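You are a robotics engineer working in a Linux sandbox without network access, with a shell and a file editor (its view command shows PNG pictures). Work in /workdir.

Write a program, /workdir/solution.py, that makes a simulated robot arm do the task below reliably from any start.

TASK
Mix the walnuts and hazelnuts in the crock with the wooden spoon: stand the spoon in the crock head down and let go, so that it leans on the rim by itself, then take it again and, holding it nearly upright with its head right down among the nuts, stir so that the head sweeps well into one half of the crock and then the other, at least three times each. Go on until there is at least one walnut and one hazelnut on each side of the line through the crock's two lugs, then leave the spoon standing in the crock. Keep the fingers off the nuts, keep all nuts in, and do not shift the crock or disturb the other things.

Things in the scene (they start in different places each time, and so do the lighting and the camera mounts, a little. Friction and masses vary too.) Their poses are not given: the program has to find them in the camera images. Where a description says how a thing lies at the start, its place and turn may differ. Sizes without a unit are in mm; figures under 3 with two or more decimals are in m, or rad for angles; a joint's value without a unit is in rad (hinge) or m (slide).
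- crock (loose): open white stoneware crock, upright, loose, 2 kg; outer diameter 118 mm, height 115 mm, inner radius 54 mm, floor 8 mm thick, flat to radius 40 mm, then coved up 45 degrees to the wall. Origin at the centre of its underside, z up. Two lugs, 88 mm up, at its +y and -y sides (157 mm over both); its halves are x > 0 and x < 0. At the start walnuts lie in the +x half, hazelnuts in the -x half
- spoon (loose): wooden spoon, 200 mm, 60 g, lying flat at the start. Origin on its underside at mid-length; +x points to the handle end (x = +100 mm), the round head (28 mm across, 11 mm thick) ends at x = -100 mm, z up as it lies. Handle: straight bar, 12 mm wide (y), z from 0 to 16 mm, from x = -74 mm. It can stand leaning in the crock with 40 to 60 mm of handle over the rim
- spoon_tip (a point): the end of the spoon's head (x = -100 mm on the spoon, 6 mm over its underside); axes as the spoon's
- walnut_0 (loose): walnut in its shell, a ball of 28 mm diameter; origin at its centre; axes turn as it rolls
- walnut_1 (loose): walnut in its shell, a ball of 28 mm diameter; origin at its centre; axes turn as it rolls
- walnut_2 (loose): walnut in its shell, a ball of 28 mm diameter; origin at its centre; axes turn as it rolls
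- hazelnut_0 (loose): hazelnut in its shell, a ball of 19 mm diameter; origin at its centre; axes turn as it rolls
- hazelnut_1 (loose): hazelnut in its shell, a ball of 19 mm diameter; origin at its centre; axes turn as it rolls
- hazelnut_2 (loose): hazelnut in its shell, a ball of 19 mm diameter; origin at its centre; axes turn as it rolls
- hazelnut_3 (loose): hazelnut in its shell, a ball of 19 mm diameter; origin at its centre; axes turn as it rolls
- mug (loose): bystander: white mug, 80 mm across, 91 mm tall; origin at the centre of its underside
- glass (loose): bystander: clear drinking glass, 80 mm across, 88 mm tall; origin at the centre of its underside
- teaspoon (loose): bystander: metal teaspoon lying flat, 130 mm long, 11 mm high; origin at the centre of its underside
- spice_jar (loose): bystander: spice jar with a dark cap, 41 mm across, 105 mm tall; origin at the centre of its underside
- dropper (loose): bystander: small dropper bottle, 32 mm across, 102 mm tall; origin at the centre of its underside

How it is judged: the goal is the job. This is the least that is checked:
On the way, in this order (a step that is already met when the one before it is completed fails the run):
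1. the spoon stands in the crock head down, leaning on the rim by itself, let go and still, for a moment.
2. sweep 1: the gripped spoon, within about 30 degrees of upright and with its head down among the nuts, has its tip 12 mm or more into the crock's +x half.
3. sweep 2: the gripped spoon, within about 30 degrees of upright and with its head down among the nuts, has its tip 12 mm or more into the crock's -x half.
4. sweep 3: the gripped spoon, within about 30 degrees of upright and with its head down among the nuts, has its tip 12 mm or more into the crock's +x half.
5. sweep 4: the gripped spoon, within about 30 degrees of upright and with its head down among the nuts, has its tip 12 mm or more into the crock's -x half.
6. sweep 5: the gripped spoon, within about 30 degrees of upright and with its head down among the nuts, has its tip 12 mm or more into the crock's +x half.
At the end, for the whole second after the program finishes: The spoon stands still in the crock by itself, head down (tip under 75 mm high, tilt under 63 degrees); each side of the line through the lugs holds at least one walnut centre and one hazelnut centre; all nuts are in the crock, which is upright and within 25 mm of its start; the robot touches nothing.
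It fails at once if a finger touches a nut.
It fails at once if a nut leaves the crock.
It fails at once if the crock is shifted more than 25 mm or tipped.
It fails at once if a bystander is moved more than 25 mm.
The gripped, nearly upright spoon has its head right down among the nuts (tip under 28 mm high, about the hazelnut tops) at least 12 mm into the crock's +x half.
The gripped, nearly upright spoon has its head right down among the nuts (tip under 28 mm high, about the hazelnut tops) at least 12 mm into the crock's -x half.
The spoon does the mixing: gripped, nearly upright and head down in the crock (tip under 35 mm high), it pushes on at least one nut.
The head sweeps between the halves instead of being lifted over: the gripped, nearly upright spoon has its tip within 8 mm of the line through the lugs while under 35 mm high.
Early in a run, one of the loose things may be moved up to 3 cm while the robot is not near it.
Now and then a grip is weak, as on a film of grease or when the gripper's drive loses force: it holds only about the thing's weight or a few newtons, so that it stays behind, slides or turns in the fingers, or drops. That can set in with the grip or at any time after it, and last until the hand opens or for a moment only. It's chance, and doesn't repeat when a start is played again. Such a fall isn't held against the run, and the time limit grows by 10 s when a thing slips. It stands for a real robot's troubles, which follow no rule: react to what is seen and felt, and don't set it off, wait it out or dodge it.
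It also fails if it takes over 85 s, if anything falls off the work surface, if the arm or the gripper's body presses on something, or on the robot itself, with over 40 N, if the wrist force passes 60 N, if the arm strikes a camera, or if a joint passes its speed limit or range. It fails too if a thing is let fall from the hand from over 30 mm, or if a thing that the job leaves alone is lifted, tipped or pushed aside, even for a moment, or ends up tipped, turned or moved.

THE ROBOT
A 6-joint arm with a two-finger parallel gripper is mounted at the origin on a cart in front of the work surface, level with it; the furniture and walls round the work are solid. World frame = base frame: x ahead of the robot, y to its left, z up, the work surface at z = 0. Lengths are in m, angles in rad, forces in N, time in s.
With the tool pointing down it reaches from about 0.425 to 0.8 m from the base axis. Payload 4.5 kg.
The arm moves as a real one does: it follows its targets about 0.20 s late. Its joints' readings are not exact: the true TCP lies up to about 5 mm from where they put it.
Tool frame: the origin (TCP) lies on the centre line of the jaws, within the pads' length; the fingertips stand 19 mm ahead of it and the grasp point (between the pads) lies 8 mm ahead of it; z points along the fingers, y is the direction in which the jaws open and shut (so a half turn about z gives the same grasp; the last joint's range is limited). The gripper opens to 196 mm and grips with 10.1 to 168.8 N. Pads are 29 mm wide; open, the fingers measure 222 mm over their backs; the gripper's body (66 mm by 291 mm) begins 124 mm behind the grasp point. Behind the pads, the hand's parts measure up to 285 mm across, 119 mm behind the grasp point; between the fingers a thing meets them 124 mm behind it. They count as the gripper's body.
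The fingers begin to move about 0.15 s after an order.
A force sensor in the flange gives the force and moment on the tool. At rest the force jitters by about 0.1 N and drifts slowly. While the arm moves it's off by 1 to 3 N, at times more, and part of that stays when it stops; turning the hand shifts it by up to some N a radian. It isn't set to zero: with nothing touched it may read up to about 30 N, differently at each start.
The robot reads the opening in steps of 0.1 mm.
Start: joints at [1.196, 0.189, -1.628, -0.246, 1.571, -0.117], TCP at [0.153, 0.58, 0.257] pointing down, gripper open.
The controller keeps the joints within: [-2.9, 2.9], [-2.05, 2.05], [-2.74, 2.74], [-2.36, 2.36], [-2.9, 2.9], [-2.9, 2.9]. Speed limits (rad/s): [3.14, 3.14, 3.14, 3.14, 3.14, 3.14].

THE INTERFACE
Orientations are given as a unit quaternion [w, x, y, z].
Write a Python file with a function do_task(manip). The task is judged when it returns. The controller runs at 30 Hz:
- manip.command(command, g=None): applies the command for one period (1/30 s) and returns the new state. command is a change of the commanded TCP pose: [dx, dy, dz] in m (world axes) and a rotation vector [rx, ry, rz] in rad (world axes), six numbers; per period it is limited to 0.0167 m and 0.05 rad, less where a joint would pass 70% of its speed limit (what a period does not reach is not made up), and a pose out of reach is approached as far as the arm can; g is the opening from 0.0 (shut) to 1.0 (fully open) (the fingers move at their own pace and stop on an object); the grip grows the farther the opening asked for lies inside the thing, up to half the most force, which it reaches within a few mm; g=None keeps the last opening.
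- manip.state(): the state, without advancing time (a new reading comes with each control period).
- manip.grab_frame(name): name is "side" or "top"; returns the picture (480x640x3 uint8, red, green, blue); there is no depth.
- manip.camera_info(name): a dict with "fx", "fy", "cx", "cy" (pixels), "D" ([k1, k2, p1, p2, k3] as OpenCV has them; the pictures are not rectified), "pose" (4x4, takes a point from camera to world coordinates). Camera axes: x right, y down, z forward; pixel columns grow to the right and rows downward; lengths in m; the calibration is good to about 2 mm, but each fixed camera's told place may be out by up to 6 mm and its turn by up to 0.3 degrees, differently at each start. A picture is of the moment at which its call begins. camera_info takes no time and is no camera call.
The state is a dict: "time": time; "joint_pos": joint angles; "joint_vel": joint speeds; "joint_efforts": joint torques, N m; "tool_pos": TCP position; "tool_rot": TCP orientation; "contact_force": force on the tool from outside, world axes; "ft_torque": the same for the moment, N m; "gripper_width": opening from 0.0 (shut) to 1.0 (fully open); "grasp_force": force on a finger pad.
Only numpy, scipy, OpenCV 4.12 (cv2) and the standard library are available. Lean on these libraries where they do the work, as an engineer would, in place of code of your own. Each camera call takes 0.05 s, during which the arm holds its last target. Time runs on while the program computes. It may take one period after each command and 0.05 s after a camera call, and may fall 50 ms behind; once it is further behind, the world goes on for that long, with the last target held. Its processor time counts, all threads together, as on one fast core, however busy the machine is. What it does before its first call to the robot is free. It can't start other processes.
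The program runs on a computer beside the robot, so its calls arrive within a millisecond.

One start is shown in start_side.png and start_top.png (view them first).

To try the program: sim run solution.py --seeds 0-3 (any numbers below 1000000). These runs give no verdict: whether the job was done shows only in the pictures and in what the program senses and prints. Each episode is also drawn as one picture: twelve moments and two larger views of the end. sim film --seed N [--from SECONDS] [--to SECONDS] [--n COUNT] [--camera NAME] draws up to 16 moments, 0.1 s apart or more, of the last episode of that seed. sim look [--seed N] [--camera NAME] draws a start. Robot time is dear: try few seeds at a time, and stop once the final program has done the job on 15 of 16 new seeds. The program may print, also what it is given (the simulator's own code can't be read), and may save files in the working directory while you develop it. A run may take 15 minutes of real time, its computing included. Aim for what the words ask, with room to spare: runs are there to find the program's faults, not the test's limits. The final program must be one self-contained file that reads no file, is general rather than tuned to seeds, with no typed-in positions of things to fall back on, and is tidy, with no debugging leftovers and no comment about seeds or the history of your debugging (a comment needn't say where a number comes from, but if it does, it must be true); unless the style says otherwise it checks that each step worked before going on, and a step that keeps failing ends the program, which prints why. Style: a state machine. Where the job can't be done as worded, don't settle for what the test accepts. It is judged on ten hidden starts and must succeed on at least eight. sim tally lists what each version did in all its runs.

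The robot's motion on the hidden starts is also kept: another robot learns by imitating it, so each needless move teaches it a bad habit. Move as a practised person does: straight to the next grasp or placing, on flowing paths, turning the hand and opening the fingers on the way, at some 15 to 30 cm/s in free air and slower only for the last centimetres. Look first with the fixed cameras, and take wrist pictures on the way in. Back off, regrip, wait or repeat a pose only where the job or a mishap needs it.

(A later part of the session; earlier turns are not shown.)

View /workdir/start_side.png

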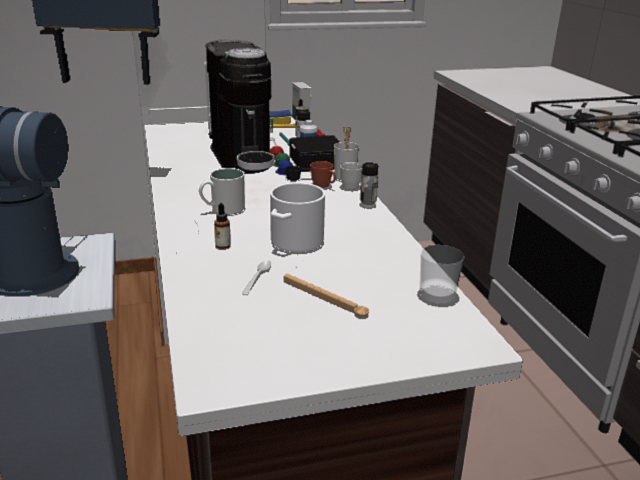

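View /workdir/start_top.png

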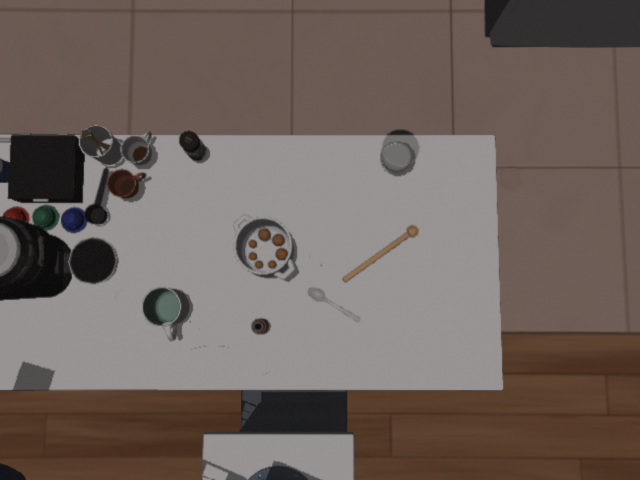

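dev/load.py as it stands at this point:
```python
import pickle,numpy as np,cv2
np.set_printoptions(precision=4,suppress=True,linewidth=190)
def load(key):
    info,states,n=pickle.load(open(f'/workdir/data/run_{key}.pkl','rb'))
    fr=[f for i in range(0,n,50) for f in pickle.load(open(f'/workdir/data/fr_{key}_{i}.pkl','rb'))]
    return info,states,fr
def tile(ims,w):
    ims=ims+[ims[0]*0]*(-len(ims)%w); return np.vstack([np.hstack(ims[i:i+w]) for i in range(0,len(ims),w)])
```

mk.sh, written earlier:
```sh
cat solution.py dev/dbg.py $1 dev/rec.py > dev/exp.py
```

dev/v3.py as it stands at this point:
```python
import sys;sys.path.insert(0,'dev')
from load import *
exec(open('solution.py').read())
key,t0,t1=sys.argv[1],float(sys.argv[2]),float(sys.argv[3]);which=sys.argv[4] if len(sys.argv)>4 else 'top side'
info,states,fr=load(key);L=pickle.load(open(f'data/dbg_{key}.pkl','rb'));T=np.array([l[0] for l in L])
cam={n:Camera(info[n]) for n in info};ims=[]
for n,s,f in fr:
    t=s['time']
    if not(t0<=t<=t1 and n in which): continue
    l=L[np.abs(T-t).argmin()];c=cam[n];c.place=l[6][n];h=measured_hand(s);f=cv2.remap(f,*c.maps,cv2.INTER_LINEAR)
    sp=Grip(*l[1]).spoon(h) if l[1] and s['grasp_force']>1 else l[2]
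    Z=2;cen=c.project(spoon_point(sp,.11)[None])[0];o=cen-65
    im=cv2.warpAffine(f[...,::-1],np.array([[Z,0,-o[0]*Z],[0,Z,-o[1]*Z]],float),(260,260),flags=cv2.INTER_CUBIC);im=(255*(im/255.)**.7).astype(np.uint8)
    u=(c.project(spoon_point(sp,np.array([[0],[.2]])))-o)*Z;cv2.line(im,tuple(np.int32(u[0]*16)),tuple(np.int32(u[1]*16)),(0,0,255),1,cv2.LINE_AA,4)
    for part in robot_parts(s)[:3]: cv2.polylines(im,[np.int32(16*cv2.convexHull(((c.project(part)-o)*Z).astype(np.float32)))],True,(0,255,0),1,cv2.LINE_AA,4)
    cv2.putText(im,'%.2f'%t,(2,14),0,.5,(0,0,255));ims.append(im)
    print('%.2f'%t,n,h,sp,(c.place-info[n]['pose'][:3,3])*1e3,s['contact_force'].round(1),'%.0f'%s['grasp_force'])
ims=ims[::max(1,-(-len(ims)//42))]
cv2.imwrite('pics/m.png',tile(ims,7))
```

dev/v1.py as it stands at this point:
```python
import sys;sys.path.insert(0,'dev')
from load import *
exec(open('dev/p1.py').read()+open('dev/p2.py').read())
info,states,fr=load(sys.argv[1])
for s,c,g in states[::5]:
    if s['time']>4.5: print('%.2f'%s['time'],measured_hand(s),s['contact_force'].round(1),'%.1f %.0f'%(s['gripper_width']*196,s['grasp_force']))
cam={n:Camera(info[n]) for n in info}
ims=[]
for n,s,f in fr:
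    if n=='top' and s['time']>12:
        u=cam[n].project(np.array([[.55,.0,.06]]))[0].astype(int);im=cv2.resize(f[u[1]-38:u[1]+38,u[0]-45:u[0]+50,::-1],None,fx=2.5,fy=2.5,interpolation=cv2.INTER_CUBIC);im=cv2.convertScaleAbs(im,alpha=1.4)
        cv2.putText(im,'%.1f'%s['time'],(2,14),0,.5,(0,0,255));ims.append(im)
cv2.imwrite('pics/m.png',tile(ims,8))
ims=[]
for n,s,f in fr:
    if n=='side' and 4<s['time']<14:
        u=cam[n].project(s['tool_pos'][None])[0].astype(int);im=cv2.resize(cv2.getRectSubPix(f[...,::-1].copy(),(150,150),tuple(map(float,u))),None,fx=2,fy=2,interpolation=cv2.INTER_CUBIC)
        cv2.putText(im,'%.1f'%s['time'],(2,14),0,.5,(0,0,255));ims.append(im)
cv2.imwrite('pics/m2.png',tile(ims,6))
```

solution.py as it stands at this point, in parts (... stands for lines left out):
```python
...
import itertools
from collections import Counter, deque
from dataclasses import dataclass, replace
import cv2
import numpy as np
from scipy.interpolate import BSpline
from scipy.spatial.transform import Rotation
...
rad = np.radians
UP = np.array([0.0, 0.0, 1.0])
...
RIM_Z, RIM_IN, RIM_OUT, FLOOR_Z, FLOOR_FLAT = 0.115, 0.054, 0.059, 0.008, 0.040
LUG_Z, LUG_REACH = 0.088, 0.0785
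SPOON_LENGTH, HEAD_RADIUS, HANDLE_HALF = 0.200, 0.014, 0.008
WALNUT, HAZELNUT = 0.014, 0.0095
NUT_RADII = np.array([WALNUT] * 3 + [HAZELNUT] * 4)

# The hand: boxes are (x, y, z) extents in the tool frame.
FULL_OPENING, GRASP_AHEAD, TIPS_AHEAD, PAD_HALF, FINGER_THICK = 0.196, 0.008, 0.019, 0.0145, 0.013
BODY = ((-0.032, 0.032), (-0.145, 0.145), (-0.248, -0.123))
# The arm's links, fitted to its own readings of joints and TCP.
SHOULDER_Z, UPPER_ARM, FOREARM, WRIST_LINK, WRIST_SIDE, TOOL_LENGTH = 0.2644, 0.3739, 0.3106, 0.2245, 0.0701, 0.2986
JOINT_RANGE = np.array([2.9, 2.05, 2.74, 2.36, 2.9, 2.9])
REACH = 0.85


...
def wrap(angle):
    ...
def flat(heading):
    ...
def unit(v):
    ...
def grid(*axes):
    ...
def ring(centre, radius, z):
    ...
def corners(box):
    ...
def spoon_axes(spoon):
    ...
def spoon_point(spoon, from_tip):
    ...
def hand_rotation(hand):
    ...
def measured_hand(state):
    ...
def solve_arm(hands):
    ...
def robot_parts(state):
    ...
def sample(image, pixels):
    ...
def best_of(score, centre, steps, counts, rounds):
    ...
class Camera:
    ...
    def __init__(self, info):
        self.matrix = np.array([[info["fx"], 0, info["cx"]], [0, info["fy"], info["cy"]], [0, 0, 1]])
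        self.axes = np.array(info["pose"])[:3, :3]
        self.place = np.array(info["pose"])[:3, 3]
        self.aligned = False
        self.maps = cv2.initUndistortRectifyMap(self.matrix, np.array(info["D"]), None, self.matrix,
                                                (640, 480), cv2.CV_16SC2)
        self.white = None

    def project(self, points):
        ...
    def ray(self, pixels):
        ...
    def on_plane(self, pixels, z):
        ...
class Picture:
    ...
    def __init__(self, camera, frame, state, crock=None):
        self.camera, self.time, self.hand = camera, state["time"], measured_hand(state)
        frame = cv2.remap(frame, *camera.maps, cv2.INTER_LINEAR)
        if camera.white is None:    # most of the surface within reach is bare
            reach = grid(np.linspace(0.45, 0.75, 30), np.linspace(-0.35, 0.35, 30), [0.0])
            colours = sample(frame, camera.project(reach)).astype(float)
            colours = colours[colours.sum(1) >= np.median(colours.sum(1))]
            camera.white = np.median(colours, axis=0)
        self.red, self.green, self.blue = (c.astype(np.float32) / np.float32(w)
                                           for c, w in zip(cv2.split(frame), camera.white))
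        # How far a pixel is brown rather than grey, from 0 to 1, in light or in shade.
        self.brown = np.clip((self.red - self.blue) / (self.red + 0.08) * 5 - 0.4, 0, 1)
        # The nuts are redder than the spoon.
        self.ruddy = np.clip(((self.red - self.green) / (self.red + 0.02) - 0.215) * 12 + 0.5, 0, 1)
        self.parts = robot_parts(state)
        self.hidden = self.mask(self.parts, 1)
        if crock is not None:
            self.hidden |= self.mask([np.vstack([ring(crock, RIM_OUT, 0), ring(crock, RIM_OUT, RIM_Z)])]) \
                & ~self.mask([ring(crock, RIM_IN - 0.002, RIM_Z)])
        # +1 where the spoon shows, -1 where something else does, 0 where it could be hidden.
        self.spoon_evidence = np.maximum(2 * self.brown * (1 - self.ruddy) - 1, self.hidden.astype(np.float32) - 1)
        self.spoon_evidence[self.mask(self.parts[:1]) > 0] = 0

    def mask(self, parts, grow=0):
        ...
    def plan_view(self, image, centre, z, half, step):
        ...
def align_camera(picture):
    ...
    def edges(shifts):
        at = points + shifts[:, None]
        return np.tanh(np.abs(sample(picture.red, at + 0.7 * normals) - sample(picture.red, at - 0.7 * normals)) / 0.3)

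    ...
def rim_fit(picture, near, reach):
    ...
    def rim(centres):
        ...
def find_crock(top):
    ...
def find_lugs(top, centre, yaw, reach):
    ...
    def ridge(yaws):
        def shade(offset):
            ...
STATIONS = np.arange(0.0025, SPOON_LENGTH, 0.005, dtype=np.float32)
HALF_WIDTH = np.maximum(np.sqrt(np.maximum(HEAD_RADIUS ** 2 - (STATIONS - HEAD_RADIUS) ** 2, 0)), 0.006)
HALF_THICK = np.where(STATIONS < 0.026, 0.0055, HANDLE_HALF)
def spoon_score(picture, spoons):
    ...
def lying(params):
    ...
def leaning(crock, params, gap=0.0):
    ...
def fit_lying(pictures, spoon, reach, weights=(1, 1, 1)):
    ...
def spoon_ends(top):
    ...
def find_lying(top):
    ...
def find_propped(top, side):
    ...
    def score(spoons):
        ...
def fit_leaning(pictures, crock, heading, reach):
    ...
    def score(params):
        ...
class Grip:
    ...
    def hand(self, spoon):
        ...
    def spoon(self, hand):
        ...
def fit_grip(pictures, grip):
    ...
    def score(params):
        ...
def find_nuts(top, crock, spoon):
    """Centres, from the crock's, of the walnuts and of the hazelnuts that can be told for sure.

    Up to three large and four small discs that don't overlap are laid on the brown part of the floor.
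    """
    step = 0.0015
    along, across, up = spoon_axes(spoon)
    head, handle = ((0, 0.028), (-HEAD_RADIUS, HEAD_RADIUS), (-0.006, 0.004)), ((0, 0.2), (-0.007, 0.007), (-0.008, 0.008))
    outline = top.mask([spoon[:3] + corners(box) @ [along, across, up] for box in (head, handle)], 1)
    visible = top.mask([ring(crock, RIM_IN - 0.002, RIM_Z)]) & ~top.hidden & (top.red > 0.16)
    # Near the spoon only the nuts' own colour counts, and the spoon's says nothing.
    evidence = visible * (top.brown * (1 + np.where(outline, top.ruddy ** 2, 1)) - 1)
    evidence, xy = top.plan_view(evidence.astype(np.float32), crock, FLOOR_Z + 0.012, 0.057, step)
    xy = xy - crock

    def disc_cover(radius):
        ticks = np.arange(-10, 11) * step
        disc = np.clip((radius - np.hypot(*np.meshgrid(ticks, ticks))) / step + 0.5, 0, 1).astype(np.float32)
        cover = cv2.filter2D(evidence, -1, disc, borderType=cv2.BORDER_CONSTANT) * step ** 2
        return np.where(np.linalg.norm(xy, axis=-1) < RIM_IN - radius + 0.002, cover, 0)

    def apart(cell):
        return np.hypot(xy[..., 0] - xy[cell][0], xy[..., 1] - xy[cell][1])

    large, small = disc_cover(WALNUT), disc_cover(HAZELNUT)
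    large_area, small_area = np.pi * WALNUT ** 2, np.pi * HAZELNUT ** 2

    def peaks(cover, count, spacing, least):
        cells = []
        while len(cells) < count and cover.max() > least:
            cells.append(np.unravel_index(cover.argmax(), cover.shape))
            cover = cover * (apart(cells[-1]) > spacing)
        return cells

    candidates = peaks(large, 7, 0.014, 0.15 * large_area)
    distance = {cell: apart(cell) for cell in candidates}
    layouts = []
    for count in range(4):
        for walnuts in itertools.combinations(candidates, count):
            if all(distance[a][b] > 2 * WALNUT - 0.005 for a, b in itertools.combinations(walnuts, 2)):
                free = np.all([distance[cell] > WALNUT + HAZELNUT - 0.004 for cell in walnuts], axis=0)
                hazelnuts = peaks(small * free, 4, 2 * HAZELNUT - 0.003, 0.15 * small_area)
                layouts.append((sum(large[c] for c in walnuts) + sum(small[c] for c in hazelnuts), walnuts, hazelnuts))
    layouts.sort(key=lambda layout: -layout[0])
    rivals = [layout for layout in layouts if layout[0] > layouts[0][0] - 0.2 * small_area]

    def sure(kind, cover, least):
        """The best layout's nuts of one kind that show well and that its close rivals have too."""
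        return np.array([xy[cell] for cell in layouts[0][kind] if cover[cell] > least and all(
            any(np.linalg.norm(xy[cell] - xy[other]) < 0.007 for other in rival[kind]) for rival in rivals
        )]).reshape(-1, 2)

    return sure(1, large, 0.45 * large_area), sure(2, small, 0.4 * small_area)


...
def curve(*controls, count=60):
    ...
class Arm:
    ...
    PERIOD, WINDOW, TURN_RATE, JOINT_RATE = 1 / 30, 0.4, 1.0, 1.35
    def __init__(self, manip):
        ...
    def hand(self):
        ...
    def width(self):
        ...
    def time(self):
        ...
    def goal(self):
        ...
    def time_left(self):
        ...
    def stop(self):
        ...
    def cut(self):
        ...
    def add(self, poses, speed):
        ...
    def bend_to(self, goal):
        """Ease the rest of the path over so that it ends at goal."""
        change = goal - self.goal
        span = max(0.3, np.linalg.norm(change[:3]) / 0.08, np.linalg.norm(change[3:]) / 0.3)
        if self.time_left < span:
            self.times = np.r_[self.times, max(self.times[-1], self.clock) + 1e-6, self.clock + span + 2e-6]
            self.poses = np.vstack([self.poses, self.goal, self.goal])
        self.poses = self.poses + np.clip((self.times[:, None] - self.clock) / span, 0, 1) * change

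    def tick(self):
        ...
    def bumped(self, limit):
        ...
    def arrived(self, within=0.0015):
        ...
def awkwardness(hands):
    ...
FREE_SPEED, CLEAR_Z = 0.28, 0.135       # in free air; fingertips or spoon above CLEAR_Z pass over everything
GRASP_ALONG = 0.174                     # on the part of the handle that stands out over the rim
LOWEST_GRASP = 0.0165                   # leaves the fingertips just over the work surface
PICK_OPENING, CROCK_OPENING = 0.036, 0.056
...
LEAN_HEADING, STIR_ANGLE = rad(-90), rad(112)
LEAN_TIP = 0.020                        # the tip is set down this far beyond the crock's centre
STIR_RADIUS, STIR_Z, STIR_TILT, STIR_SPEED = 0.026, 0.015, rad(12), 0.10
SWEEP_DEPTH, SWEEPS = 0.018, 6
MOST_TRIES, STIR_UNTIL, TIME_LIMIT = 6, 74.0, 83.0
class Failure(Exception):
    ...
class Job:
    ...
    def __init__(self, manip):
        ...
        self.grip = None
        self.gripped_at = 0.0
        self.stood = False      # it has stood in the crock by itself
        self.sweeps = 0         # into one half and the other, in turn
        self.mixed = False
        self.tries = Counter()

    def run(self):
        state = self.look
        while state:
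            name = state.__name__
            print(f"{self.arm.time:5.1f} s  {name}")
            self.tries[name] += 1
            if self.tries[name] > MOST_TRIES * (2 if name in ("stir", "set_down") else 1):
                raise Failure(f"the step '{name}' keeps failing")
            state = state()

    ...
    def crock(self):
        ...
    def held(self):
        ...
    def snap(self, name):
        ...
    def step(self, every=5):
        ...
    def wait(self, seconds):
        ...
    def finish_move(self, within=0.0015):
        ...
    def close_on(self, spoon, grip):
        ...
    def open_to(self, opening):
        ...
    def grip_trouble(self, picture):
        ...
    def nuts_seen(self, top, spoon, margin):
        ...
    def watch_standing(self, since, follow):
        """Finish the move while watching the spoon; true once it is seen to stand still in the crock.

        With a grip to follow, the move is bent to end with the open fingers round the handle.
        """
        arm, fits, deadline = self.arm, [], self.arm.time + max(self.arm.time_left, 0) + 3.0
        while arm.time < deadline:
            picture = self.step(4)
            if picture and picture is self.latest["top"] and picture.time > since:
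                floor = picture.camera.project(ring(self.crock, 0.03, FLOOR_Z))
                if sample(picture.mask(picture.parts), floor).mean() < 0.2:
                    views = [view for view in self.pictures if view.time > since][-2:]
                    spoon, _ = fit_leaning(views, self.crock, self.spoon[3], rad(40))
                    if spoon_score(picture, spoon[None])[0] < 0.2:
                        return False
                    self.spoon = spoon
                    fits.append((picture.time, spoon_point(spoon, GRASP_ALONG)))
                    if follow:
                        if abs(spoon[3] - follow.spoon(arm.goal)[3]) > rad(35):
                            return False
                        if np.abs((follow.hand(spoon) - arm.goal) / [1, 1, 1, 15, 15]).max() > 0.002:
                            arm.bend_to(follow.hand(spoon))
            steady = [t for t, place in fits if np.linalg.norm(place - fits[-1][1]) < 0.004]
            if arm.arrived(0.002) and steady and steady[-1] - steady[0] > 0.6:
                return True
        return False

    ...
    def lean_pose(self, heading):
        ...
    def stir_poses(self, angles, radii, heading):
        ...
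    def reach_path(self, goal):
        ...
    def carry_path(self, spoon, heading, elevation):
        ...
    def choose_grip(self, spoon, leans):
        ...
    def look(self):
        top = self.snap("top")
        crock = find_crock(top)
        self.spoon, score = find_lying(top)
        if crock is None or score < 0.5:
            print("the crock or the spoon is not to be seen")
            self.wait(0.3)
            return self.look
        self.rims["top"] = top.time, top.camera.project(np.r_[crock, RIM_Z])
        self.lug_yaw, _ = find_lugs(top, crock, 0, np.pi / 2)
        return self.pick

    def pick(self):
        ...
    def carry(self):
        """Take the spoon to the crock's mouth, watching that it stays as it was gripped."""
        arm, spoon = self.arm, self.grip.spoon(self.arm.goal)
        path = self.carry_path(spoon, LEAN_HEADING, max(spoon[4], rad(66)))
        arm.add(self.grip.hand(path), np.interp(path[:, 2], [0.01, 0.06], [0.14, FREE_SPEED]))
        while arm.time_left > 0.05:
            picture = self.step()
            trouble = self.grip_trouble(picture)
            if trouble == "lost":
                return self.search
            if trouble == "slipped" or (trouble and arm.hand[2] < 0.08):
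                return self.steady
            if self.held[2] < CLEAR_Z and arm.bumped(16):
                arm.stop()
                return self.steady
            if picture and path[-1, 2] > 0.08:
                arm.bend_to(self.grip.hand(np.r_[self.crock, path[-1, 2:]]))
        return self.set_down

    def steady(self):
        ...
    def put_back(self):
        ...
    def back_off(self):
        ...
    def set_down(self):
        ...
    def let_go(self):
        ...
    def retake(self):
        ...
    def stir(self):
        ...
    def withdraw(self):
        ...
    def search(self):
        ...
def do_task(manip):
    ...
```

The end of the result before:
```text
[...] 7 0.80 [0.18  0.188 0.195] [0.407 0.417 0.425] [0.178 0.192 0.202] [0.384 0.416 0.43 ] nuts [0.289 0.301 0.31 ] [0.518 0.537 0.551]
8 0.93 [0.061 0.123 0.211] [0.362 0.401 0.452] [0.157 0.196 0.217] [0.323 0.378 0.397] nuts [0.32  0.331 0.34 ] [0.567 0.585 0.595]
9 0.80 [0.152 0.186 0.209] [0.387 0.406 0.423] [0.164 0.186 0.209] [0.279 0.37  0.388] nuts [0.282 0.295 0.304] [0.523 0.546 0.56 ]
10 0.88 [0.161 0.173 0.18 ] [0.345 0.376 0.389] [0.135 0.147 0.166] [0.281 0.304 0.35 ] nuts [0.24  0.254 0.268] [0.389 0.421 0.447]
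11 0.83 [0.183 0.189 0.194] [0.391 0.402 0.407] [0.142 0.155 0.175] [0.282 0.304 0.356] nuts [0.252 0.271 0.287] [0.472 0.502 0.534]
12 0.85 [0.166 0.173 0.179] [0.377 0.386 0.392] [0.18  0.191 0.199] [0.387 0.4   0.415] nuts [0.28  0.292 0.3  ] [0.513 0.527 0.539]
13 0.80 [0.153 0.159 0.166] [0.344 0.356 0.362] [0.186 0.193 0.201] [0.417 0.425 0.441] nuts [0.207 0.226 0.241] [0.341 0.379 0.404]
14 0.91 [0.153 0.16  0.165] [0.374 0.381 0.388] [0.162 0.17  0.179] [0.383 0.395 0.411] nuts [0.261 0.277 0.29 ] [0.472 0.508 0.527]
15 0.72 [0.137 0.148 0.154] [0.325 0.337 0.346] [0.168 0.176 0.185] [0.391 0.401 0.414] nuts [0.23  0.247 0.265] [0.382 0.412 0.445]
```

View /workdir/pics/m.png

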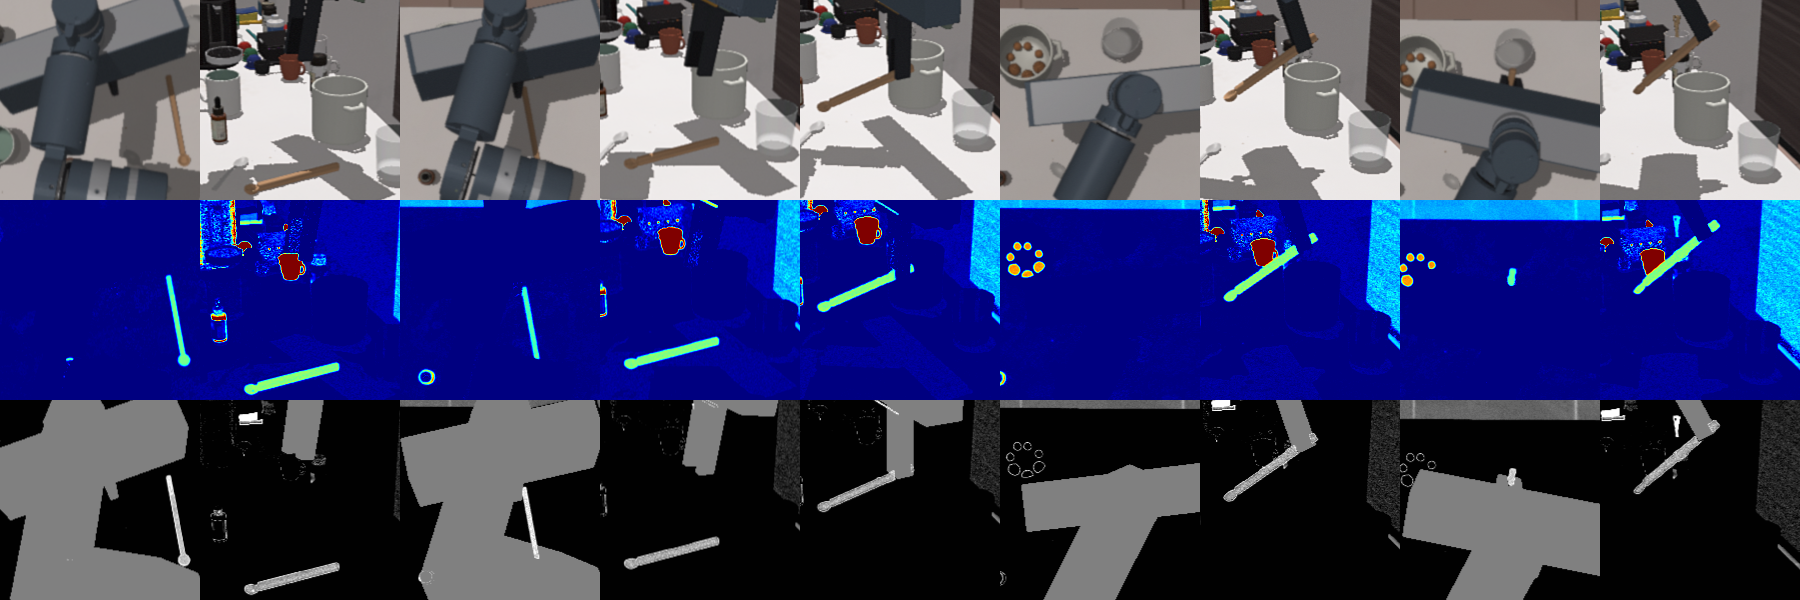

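```bash
cd /workdir; cat > dev/fitbox2.py <<'E'
import sys;sys.path.insert(0,'dev')
from load import *
exec(open('solution.py').read())
from scipy.optimize import least_squares
F=[]
for key in('7388','5150','7870'):
    info,states,fr=load(key);L=pickle.load(open(f'data/dbg_{key}.pkl','rb'));T=np.array([l[0] for l in L])
    for n,s,f in fr:
        if 3<s['time']<11.5 and np.random.rand()<.7:
            c=Camera(info[n]);c.place=L[np.abs(T-s['time']).argmin()][6][n].copy();p=Picture(c,f,s);F.append((p,s,n))
x=np.r_[.032,.145,-.123,-.248,.013,.0145,np.zeros(2*len(F))]
def parts(x,k):
    p,s,_=F[k];M=Rotation.from_quat(s['tool_rot'],scalar_first=True).as_matrix();w=s['gripper_width']*.098
    B=[((-x[0],x[0]),(-x[1],x[1]),x[2:4])]+[((-x[5],x[5]),(g*w,g*(w+x[4])),(-.03,.019)) for g in(1,-1)]
    c=p.camera;o=[]
    for b in B:
        v=(corners(b)@M.T+s['tool_pos']-c.place)@c.axes@c.matrix.T;o.append(v[:,:2]/v[:,2:]+x[6+2*k:8+2*k])
    return o
for W in(3,2.5,2):
    obs=[]
    for k,(p,s,_) in enumerate(F):
        for j,u in enumerate(parts(x,k)):
            hid=p.mask([q for i,q in enumerate(p.parts) if i!=j],2)
            h=cv2.convexHull(u.astype(np.float32),returnPoints=False)[:,0]
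            for a,b in zip(h,np.roll(h,-1)):
                if j and a%2==0 and b%2==0: continue
                e=u[b]-u[a];Ln=np.hypot(*e);n=np.array([e[1],-e[0]])/Ln
                for t in np.arange(1.5,Ln-1,2 if j else 6):
                    q=u[a]+e*t/Ln;o=np.arange(-W,W+.1,.125)
                    if q[1]<8 or q[1]>470 or q[0]>630 or hid[int(q[1]),int(q[0])]: continue
                    sm=lambda o:sample(p.red,q+o[:,None]*n).ravel()
                    v=sm(o);lo,hi=v[0],v[-1]
                    if hi-lo>.25: obs.append((k,j,a,b,q+n*(-W+2*W*np.clip((hi-v)/(hi-lo),0,1).mean())))
    K,J,A,B=np.array([o[:4] for o in obs]).T;Q=np.array([o[4] for o in obs])
    def res(x):
        U=np.array([parts(x,k) for k in range(len(F))]);e=U[K,J,B]-U[K,J,A];d=Q-U[K,J,A]
        return np.r_[(e[:,0]*d[:,1]-e[:,1]*d[:,0])/np.hypot(*e.T),x[6:]/10]
    sp=np.zeros((len(K)+len(x)-6,len(x)));sp[:len(K),:6]=1;sp[np.arange(len(K)),6+2*K]=1;sp[np.arange(len(K)),7+2*K]=1;sp[len(K):,6:]=np.eye(len(x)-6)
    o=least_squares(res,x,loss='cauchy',f_scale=.4,jac_sparsity=sp,x_scale='jac',max_nfev=25);x=o.x;print(x[:6],len(obs),(J>0).sum(),np.median(abs(o.fun)))
for n in('top','side'):
    S=np.array([x[6+2*k:8+2*k] for k in range(len(F)) if F[k][2]==n]);print(n,S.mean(0),S.std(0))
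E
python3 dev/fitbox2.py
```

```text
[ 0.0324  0.1451 -0.1234 -0.2468  0.013   0.0145] 3160 0 0.28395600366299273
[ 0.0325  0.1451 -0.1236 -0.2464  0.013   0.0145] 3130 0 0.25891846488693226
[ 0.0325  0.1451 -0.1237 -0.2462  0.013   0.0145] 3034 0 0.22444724406038463
top [0.1136 0.031 ] [0.4248 0.2514]
side [ 0.0243 -0.064 ] [0.407  0.5952]
```

```bash
cd /workdir; sed -i 's/for g in(1,-1)/for g in(-1,1)/' dev/fitbox2.py; python3 dev/fitbox2.py
```

```text
[ 0.0325  0.1453 -0.1228 -0.2462  0.0125  0.0137] 5449 2261 0.2876188267509579
[ 0.0324  0.1453 -0.1228 -0.2461  0.0126  0.0137] 5379 2197 0.26935085184002866
[ 0.0324  0.1453 -0.1228 -0.2459  0.0126  0.0137] 5299 2208 0.23651651137572108
top [-0.0261  0.0429] [0.4923 0.2573]
side [-0.4376 -0.406 ] [0.3562 0.5605]
```

```bash
cd /workdir; cat > dev/ed.py <<'E'
class Ed:
    def __init__(s): s.t=open('/workdir/solution.py').read()
    def rep(s,a,b):
        assert s.t.count(a)==1,(s.t.count(a),a); s.t=s.t.replace(a,b)
    def between(s,a,b,new):
        i=s.t.index(a);j=s.t.index(b,i); s.t=s.t[:i]+new+s.t[j:]
    def save(s): open('/workdir/solution.py','w').write(s.t)
E
python3 - <<'E'
import sys;sys.path.insert(0,'dev')
from ed import Ed
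e=Ed()
e.rep("((-0.032, 0.032), (-0.145, 0.145), (-0.248, -0.123))","((-0.0325, 0.0325), (-0.1453, 0.1453), (-0.246, -0.123))")
e.rep("0.7 * normals)) / 0.3)","0.7 * normals)) / 0.5)")
e.rep("[0] < 5:","[0] < 3.5:")
e.rep("        self.white = None\n","        self.white = None\n        self.nut_redness = 0.3\n")
e.between("        # The nuts are redder","        # +1 where",'''        self.redness = (self.red - self.green) / (self.red + 0.02)
        self.parts = robot_parts(state)
        self.hidden = self.mask(self.parts, 1)
        too_red = np.float32(0.265)     # for the spoon; in the crock, a little short of the nuts' colour
        if crock is not None:
            self.mouth = self.mask([ring(crock, RIM_IN - 0.002, RIM_Z)])
            self.hidden |= self.mask([np.vstack([ring(crock, RIM_OUT, 0), ring(crock, RIM_OUT, RIM_Z)])]) & ~self.mouth
            too_red = too_red + self.mouth * np.float32(np.clip(camera.nut_redness - 0.04, 0.2, too_red) - too_red)
        self.ruddy = np.clip((self.redness - too_red) * 16 + 0.5, 0, 1)
''')
e.rep("visible = top.mask([ring(crock, RIM_IN - 0.002, RIM_Z)]) & ~top.hidden","visible = top.mouth & ~top.hidden")
e.rep('''        self.lug_yaw, _ = find_lugs''','''        nuts = (top.mask([ring(crock, RIM_IN, RIM_Z)]) > 0) & (top.brown == 1)
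        top.camera.nut_redness = np.percentile(top.redness[nuts], 40)
        self.lug_yaw, _ = find_lugs''')
e.rep('''        change = goal - self.goal
''','''        change = goal - self.goal
        if np.linalg.norm(change[:3]) < 0.0015 and np.linalg.norm(change[3:]) < rad(1.5):
            return
''')
e.rep('''                        if np.abs((follow.hand(spoon) - arm.goal) / [1, 1, 1, 15, 15]).max() > 0.002:
                            arm.bend_to(follow.hand(spoon))
''','''                        if arm.time_left > 0 or np.linalg.norm((follow.hand(spoon) - arm.goal)[:3]) > 0.004:
                            arm.bend_to(follow.hand(spoon))
''')
e.rep("if picture and path[-1, 2] > 0.08:","if picture and path[-1, 2] > 0.08 and arm.time_left > 0.3:")
e.rep("    def run(self):\n        state = self.look\n","    def run(self):\n        state = self.look\n")
e.save()
E
rm data/fr_* data/run_* data/dbg_*; sh mk.sh; sim run dev/exp.py --seeds 0-2
```

```text
seed 0: ran (22.15 s)
  peaks (forces smoothed over 0.04 s; joint_speed as a share of its limit): {'wrist_N': 53.32, 'joint_speed': 0.48}
  printed:
      0.0 s  look
      0.0 s  pick
       bump 4.85 14 [ 0.599  -0.1666  0.0304  0.1752  0.2064]
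      4.8 s  back_off
      5.7 s  pick
       close True w 11.5 angle 12 0 [ 0.4247 -0.2071  0.008   0.2585  0.    ] [ 0.6824 -0.026 ]
      7.8 s  carry
     10.8 s  set_down
     12.2 s  let_go
     12.7 s  retake
       close True w 12.7 angle 112 0 [ 0.0047  0.0305  0.0155 -1.6592  0.9283] [ 0.6822 -0.0241]
     16.0 s  stir
       trouble 18.60 slipped dangle -4 dalong -25 F 84
     18.6 s  set_down
       bump 19.12 12 [ 0.7001 -0.0651  0.1774 -1.5655  0.6377]
     19.1 s  set_down
       bump 19.15 12 [ 0.6998 -0.0663  0.177  -1.5641  0.6457]
     19.1 s  set_down
       bump 19.18 12 [ 0.6994 -0.0674  0.1766 -1.563   0.6526]
     19.2 s  set_down
       bump 19.22 12 [ 0.6991 -0.0681  0.1765 -1.5631  0.6553]
     19.2 s  set_down
       bump 19.25 12 [ 0.6991 -0.0681  0.1766 -1.5639  0.6553]
     19.2 s  set_down
       bump 19.98 12 [ 0.6948 -0.0726  0.1754 -1.5619  0.6809]
     20.0 s  set_down
       bump 20.02 12 [ 0.6948 -0.0737  0.1749 -1.5614  0.6866]
     20.0 s  set_down
       bump 20.05 12 [ 0.695  -0.0746  0.1743 -1.5601  0.6924]
     20.1 s  set_down
       bump 20.08 12 [ 0.6951 -0.0748  0.174  -1.5597  0.696 ]
     20.1 s  set_down
       bump 20.12 12 [ 0.695  -0.0747  0.1742 -1.5605  0.6966]
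     20.1 s  set_down
       bump 20.85 12 [ 0.6929 -0.0779  0.173  -1.5597  0.7206]
     20.9 s  set_down
    stopped: the step 'set_down' keeps failing
    log 7388
seed 1: ran (17.93 s)
  peaks (forces smoothed over 0.04 s; joint_speed as a share of its limit): {'wrist_N': 58.89, 'joint_speed': 0.4}
  printed:
      0.0 s  look
      0.0 s  pick
       close True w 11.5 angle 12 1 [ 0.4847 -0.1713  0.008  -2.1768  0.    ] [0.554  0.0183]
      5.9 s  carry
      7.9 s  set_down
      9.4 s  let_go
      9.8 s  retake
       close True w 11.5 angle 112 1 [ 0.0018  0.027   0.012  -1.6096  0.9681] [0.5532 0.021 ]
     12.7 s  stir
       bump 14.18 8 [ 0.5581 -0.0125  0.1869  1.5704 -0.476 ]
     14.2 s  stir
       trouble 14.40 slipped dangle -3 dalong -35 F 84
     14.4 s  set_down
       bump 14.92 12 [ 0.5554 -0.0189  0.1744  1.577  -0.676 ]
     14.9 s  set_down
       bump 14.95 12 [ 0.5568 -0.0198  0.1736  1.5781 -0.6847]
     14.9 s  set_down
       bump 14.98 12 [ 0.5579 -0.0207  0.1726  1.5797 -0.692 ]
     15.0 s  set_down
       bump 15.02 12 [ 0.5582 -0.0208  0.1716  1.5816 -0.6963]
     15.0 s  set_down
       bump 15.05 12 [ 0.558  -0.0204  0.1714  1.5809 -0.6981]
     15.1 s  set_down
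       bump 15.70 12 [ 0.559  -0.0232  0.1718  1.5832 -0.7093]
     15.7 s  set_down
       bump 15.78 12 [ 0.5622 -0.0254  0.1691  1.5868 -0.7246]
     15.8 s  set_down
       bump 15.82 12 [ 0.563  -0.0263  0.1677  1.5888 -0.7293]
     15.8 s  set_down
       bump 15.85 12 [ 0.5631 -0.0265  0.1671  1.5891 -0.7311]
     15.8 s  set_down
       bump 15.88 12 [ 0.563  -0.0261  0.1673  1.5881 -0.7321]
     15.9 s  set_down
       trouble 15.92 slipped dangle -3 dalong 18 F 84
     15.9 s  steady
     16.6 s  set_down
    stopped: the step 'set_down' keeps failing
    log 5150
seed 2: ran (3.15 s)
  peaks (forces smoothed over 0.04 s; joint_speed as a share of its limit): {'wrist_N': 0.04, 'joint_speed': 0.0}
  printed:
      0.0 s  look
    the crock or the spoon is not to be seen
      0.3 s  look
    the crock or the spoon is not to be seen
      0.6 s  look
    the crock or the spoon is not to be seen
      0.9 s  look
    the crock or the spoon is not to be seen
      1.2 s  look
    the crock or the spoon is not to be seen
      1.5 s  look
    the crock or the spoon is not to be seen
      1.9 s  look
    stopped: the step 'look' keeps failing
    log 7870
seed 0 drawn, picture: /workdir/pics/film_27_0.png
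seed 1 drawn, picture: /workdir/pics/film_27_1.png
seed 2 drawn, picture: /workdir/pics/film_27_2.png
3 run
```

```bash
cd /workdir; cat > dev/v5.py <<'E'
import sys;sys.path.insert(0,'dev')
from load import *
exec(open('solution.py').read())
def replay(key):
    info,states,fr=load(key);L=pickle.load(open(f'data/dbg_{key}.pkl','rb'));T=np.array([l[0] for l in L])
    cam={n:Camera(info[n]) for n in info}
    for i,(n,s,f) in enumerate(fr):
        l=L[np.abs(T-s['time']).argmin()]
        if i==0:
            p=Picture(cam[n],f,s);c=find_crock(p)
            nuts=(p.mask([ring(c,RIM_IN,RIM_Z)])>0)&(p.brown==1);p.camera.nut_redness=np.percentile(p.redness[nuts],40);yield n,p,f,s,l;continue
        for m in cam: cam[m].place=l[6][m]
        yield n,Picture(cam[n],f,s,l[3]),f,s,l
def show(p,f,cen,sp=None,S=110,Z=2):
    u=p.camera.project(np.array([cen]))[0];o=u-S/2;M=np.array([[Z,0,-o[0]*Z],[0,Z,-o[1]*Z]],float)
    a=cv2.warpAffine(cv2.remap(f,*p.camera.maps,1)[...,::-1].copy(),M,(S*Z,S*Z),flags=2);a=(255*(a/255.)**.7).astype(np.uint8)
    b=cv2.cvtColor(cv2.warpAffine((p.spoon_evidence*127+128).astype(np.uint8),M,(S*Z,S*Z)),8)
    if sp is not None:
        u=(p.camera.project(spoon_point(sp,np.array([[0],[.2]])))-o)*Z;cv2.line(b,tuple(np.int32(u[0]*16)),tuple(np.int32(u[1]*16)),(0,0,255),1,cv2.LINE_AA,4)
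    cv2.putText(a,'%.2f'%p.time,(2,14),0,.5,(0,0,255));return np.vstack([a,b])
if __name__=='__main__':
    ims=[]
    d=pickle.load(open('data/f2.pkl','rb'));top=Picture(Camera(d['top_info']),d['top'],d['state']);print(find_crock(top),find_lying(top),spoon_ends(top))
    cv2.imwrite('pics/m2.png',(top.spoon_evidence*127+128).astype(np.uint8))
    lat={}
    for n,p,f,s,l in replay('7388'):
        lat[n]=p
        if 2.6<p.time<4.3: print(n,p.time,fit_lying([p],l[2],.042),spoon_score(p,l[2][None]))
        if 17.3<p.time<18.7: sp=Grip(*l[1]).spoon(p.hand);ims.append(show(p,f,spoon_point(sp,.1),sp))
    for n,p,f,s,l in replay('5150'):
        if 12.3<p.time<14.5: sp=Grip(*l[1]).spoon(p.hand) if p.time>12.7 else l[2];ims.append(show(p,f,spoon_point(sp,.1),sp));print(p.time,s['contact_force'],sp)
    cv2.imwrite('pics/m.png',tile(ims,8))
E
python3 dev/v5.py
```

View /workdir/pics/m.png

View /workdir/pics/m2.png

```text
[0.6715 0.0058] (array([ 0.2398,  0.4876,  0.008 , -1.5615,  0.    ]), np.float64(0.22919261830174287)) [array([[  3.2118, 395.2598],
       [205.9592, 385.18  ]]), array([[ 27.1046, 473.6464],
       [208.2957, 470.796 ]])]
top 2.7167 (array([ 0.4304, -0.1935,  0.008 ,  0.1767,  0.    ]), np.float64(0.7041801381459752)) [0.312]
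side 2.9 (array([ 0.4214, -0.1935,  0.008 ,  0.1767,  0.    ]), np.float64(1.2641157591859495)) [0.9968]
top 3.0833 (array([ 0.424 , -0.2122,  0.008 ,  0.1767,  0.    ]), np.float64(0.8896938525232588)) [-0.8377]
side 3.2667 (array([ 0.4243, -0.2098,  0.008 ,  0.1712,  0.    ]), np.float64(1.264765555205974)) [-0.0117]
top 3.45 (array([ 0.4274, -0.2115,  0.008 ,  0.1767,  0.    ]), np.float64(0.5842394068888757)) [0.5505]
side 3.6333 (array([ 0.424 , -0.2089,  0.008 ,  0.1767,  0.    ]), np.float64(1.2158118613495794)) [0.9703]
top 3.8167 (array([ 0.4434, -0.2099,  0.008 ,  0.1876,  0.    ]), np.float64(0.25359681494400677)) [0.2026]
side 4.0 (array([ 0.4229, -0.2059,  0.008 ,  0.1767,  0.    ]), np.float64(1.1610556278231232)) [0.4546]
top 4.1833 (array([ 0.4565, -0.2077,  0.008 ,  0.1876,  0.    ]), np.float64(0.22308414567750015)) [0.]
12.35 [ 1.9404 -6.1161 -7.37  ] [ 0.5549  0.048   0.012  -1.6096  0.9681]
12.5667 [ 1.99   -5.9825 -7.419 ] [ 0.5549  0.048   0.012  -1.6096  0.9681]
12.75 [ 1.5631 -5.8544 -6.9872] [ 0.5529  0.0488  0.0125 -1.5984  0.963 ]
12.9333 [ 1.4178 -6.3664 -7.446 ] [ 0.5529  0.0488  0.0124 -1.5984  0.9632]
13.1167 [ 1.545 -7.195 -9.073] [ 0.5529  0.047   0.0122 -1.5987  0.9959]
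13.3 [ 2.4409 -6.8601 -8.5137] [ 0.5523  0.0424  0.013  -1.5883  1.0949]
13.4833 [ 2.3842 -6.4808 -6.3961] [ 0.5505  0.0372  0.0145 -1.576   1.2106]
13.6667 [ 8.1394 -6.2408 -4.8572] [ 0.5418  0.0323  0.0158 -1.5694  1.2861]
13.85 [ 3.252  -5.3884 -6.4454] [ 0.5359  0.0162  0.0152 -1.5687  1.3882]
14.0333 [ 0.7865  1.2185 -4.7445] [ 0.545   0.0043  0.0153 -1.57    1.4695]
14.2167 [-4.1745 -0.1433 -4.3878] [ 0.5604  0.0033  0.0146 -1.5726  1.4733]
14.4 [ 0.7183 -3.6857 -5.4589] [ 0.5635  0.0066  0.0144 -1.5714  1.4529]
```

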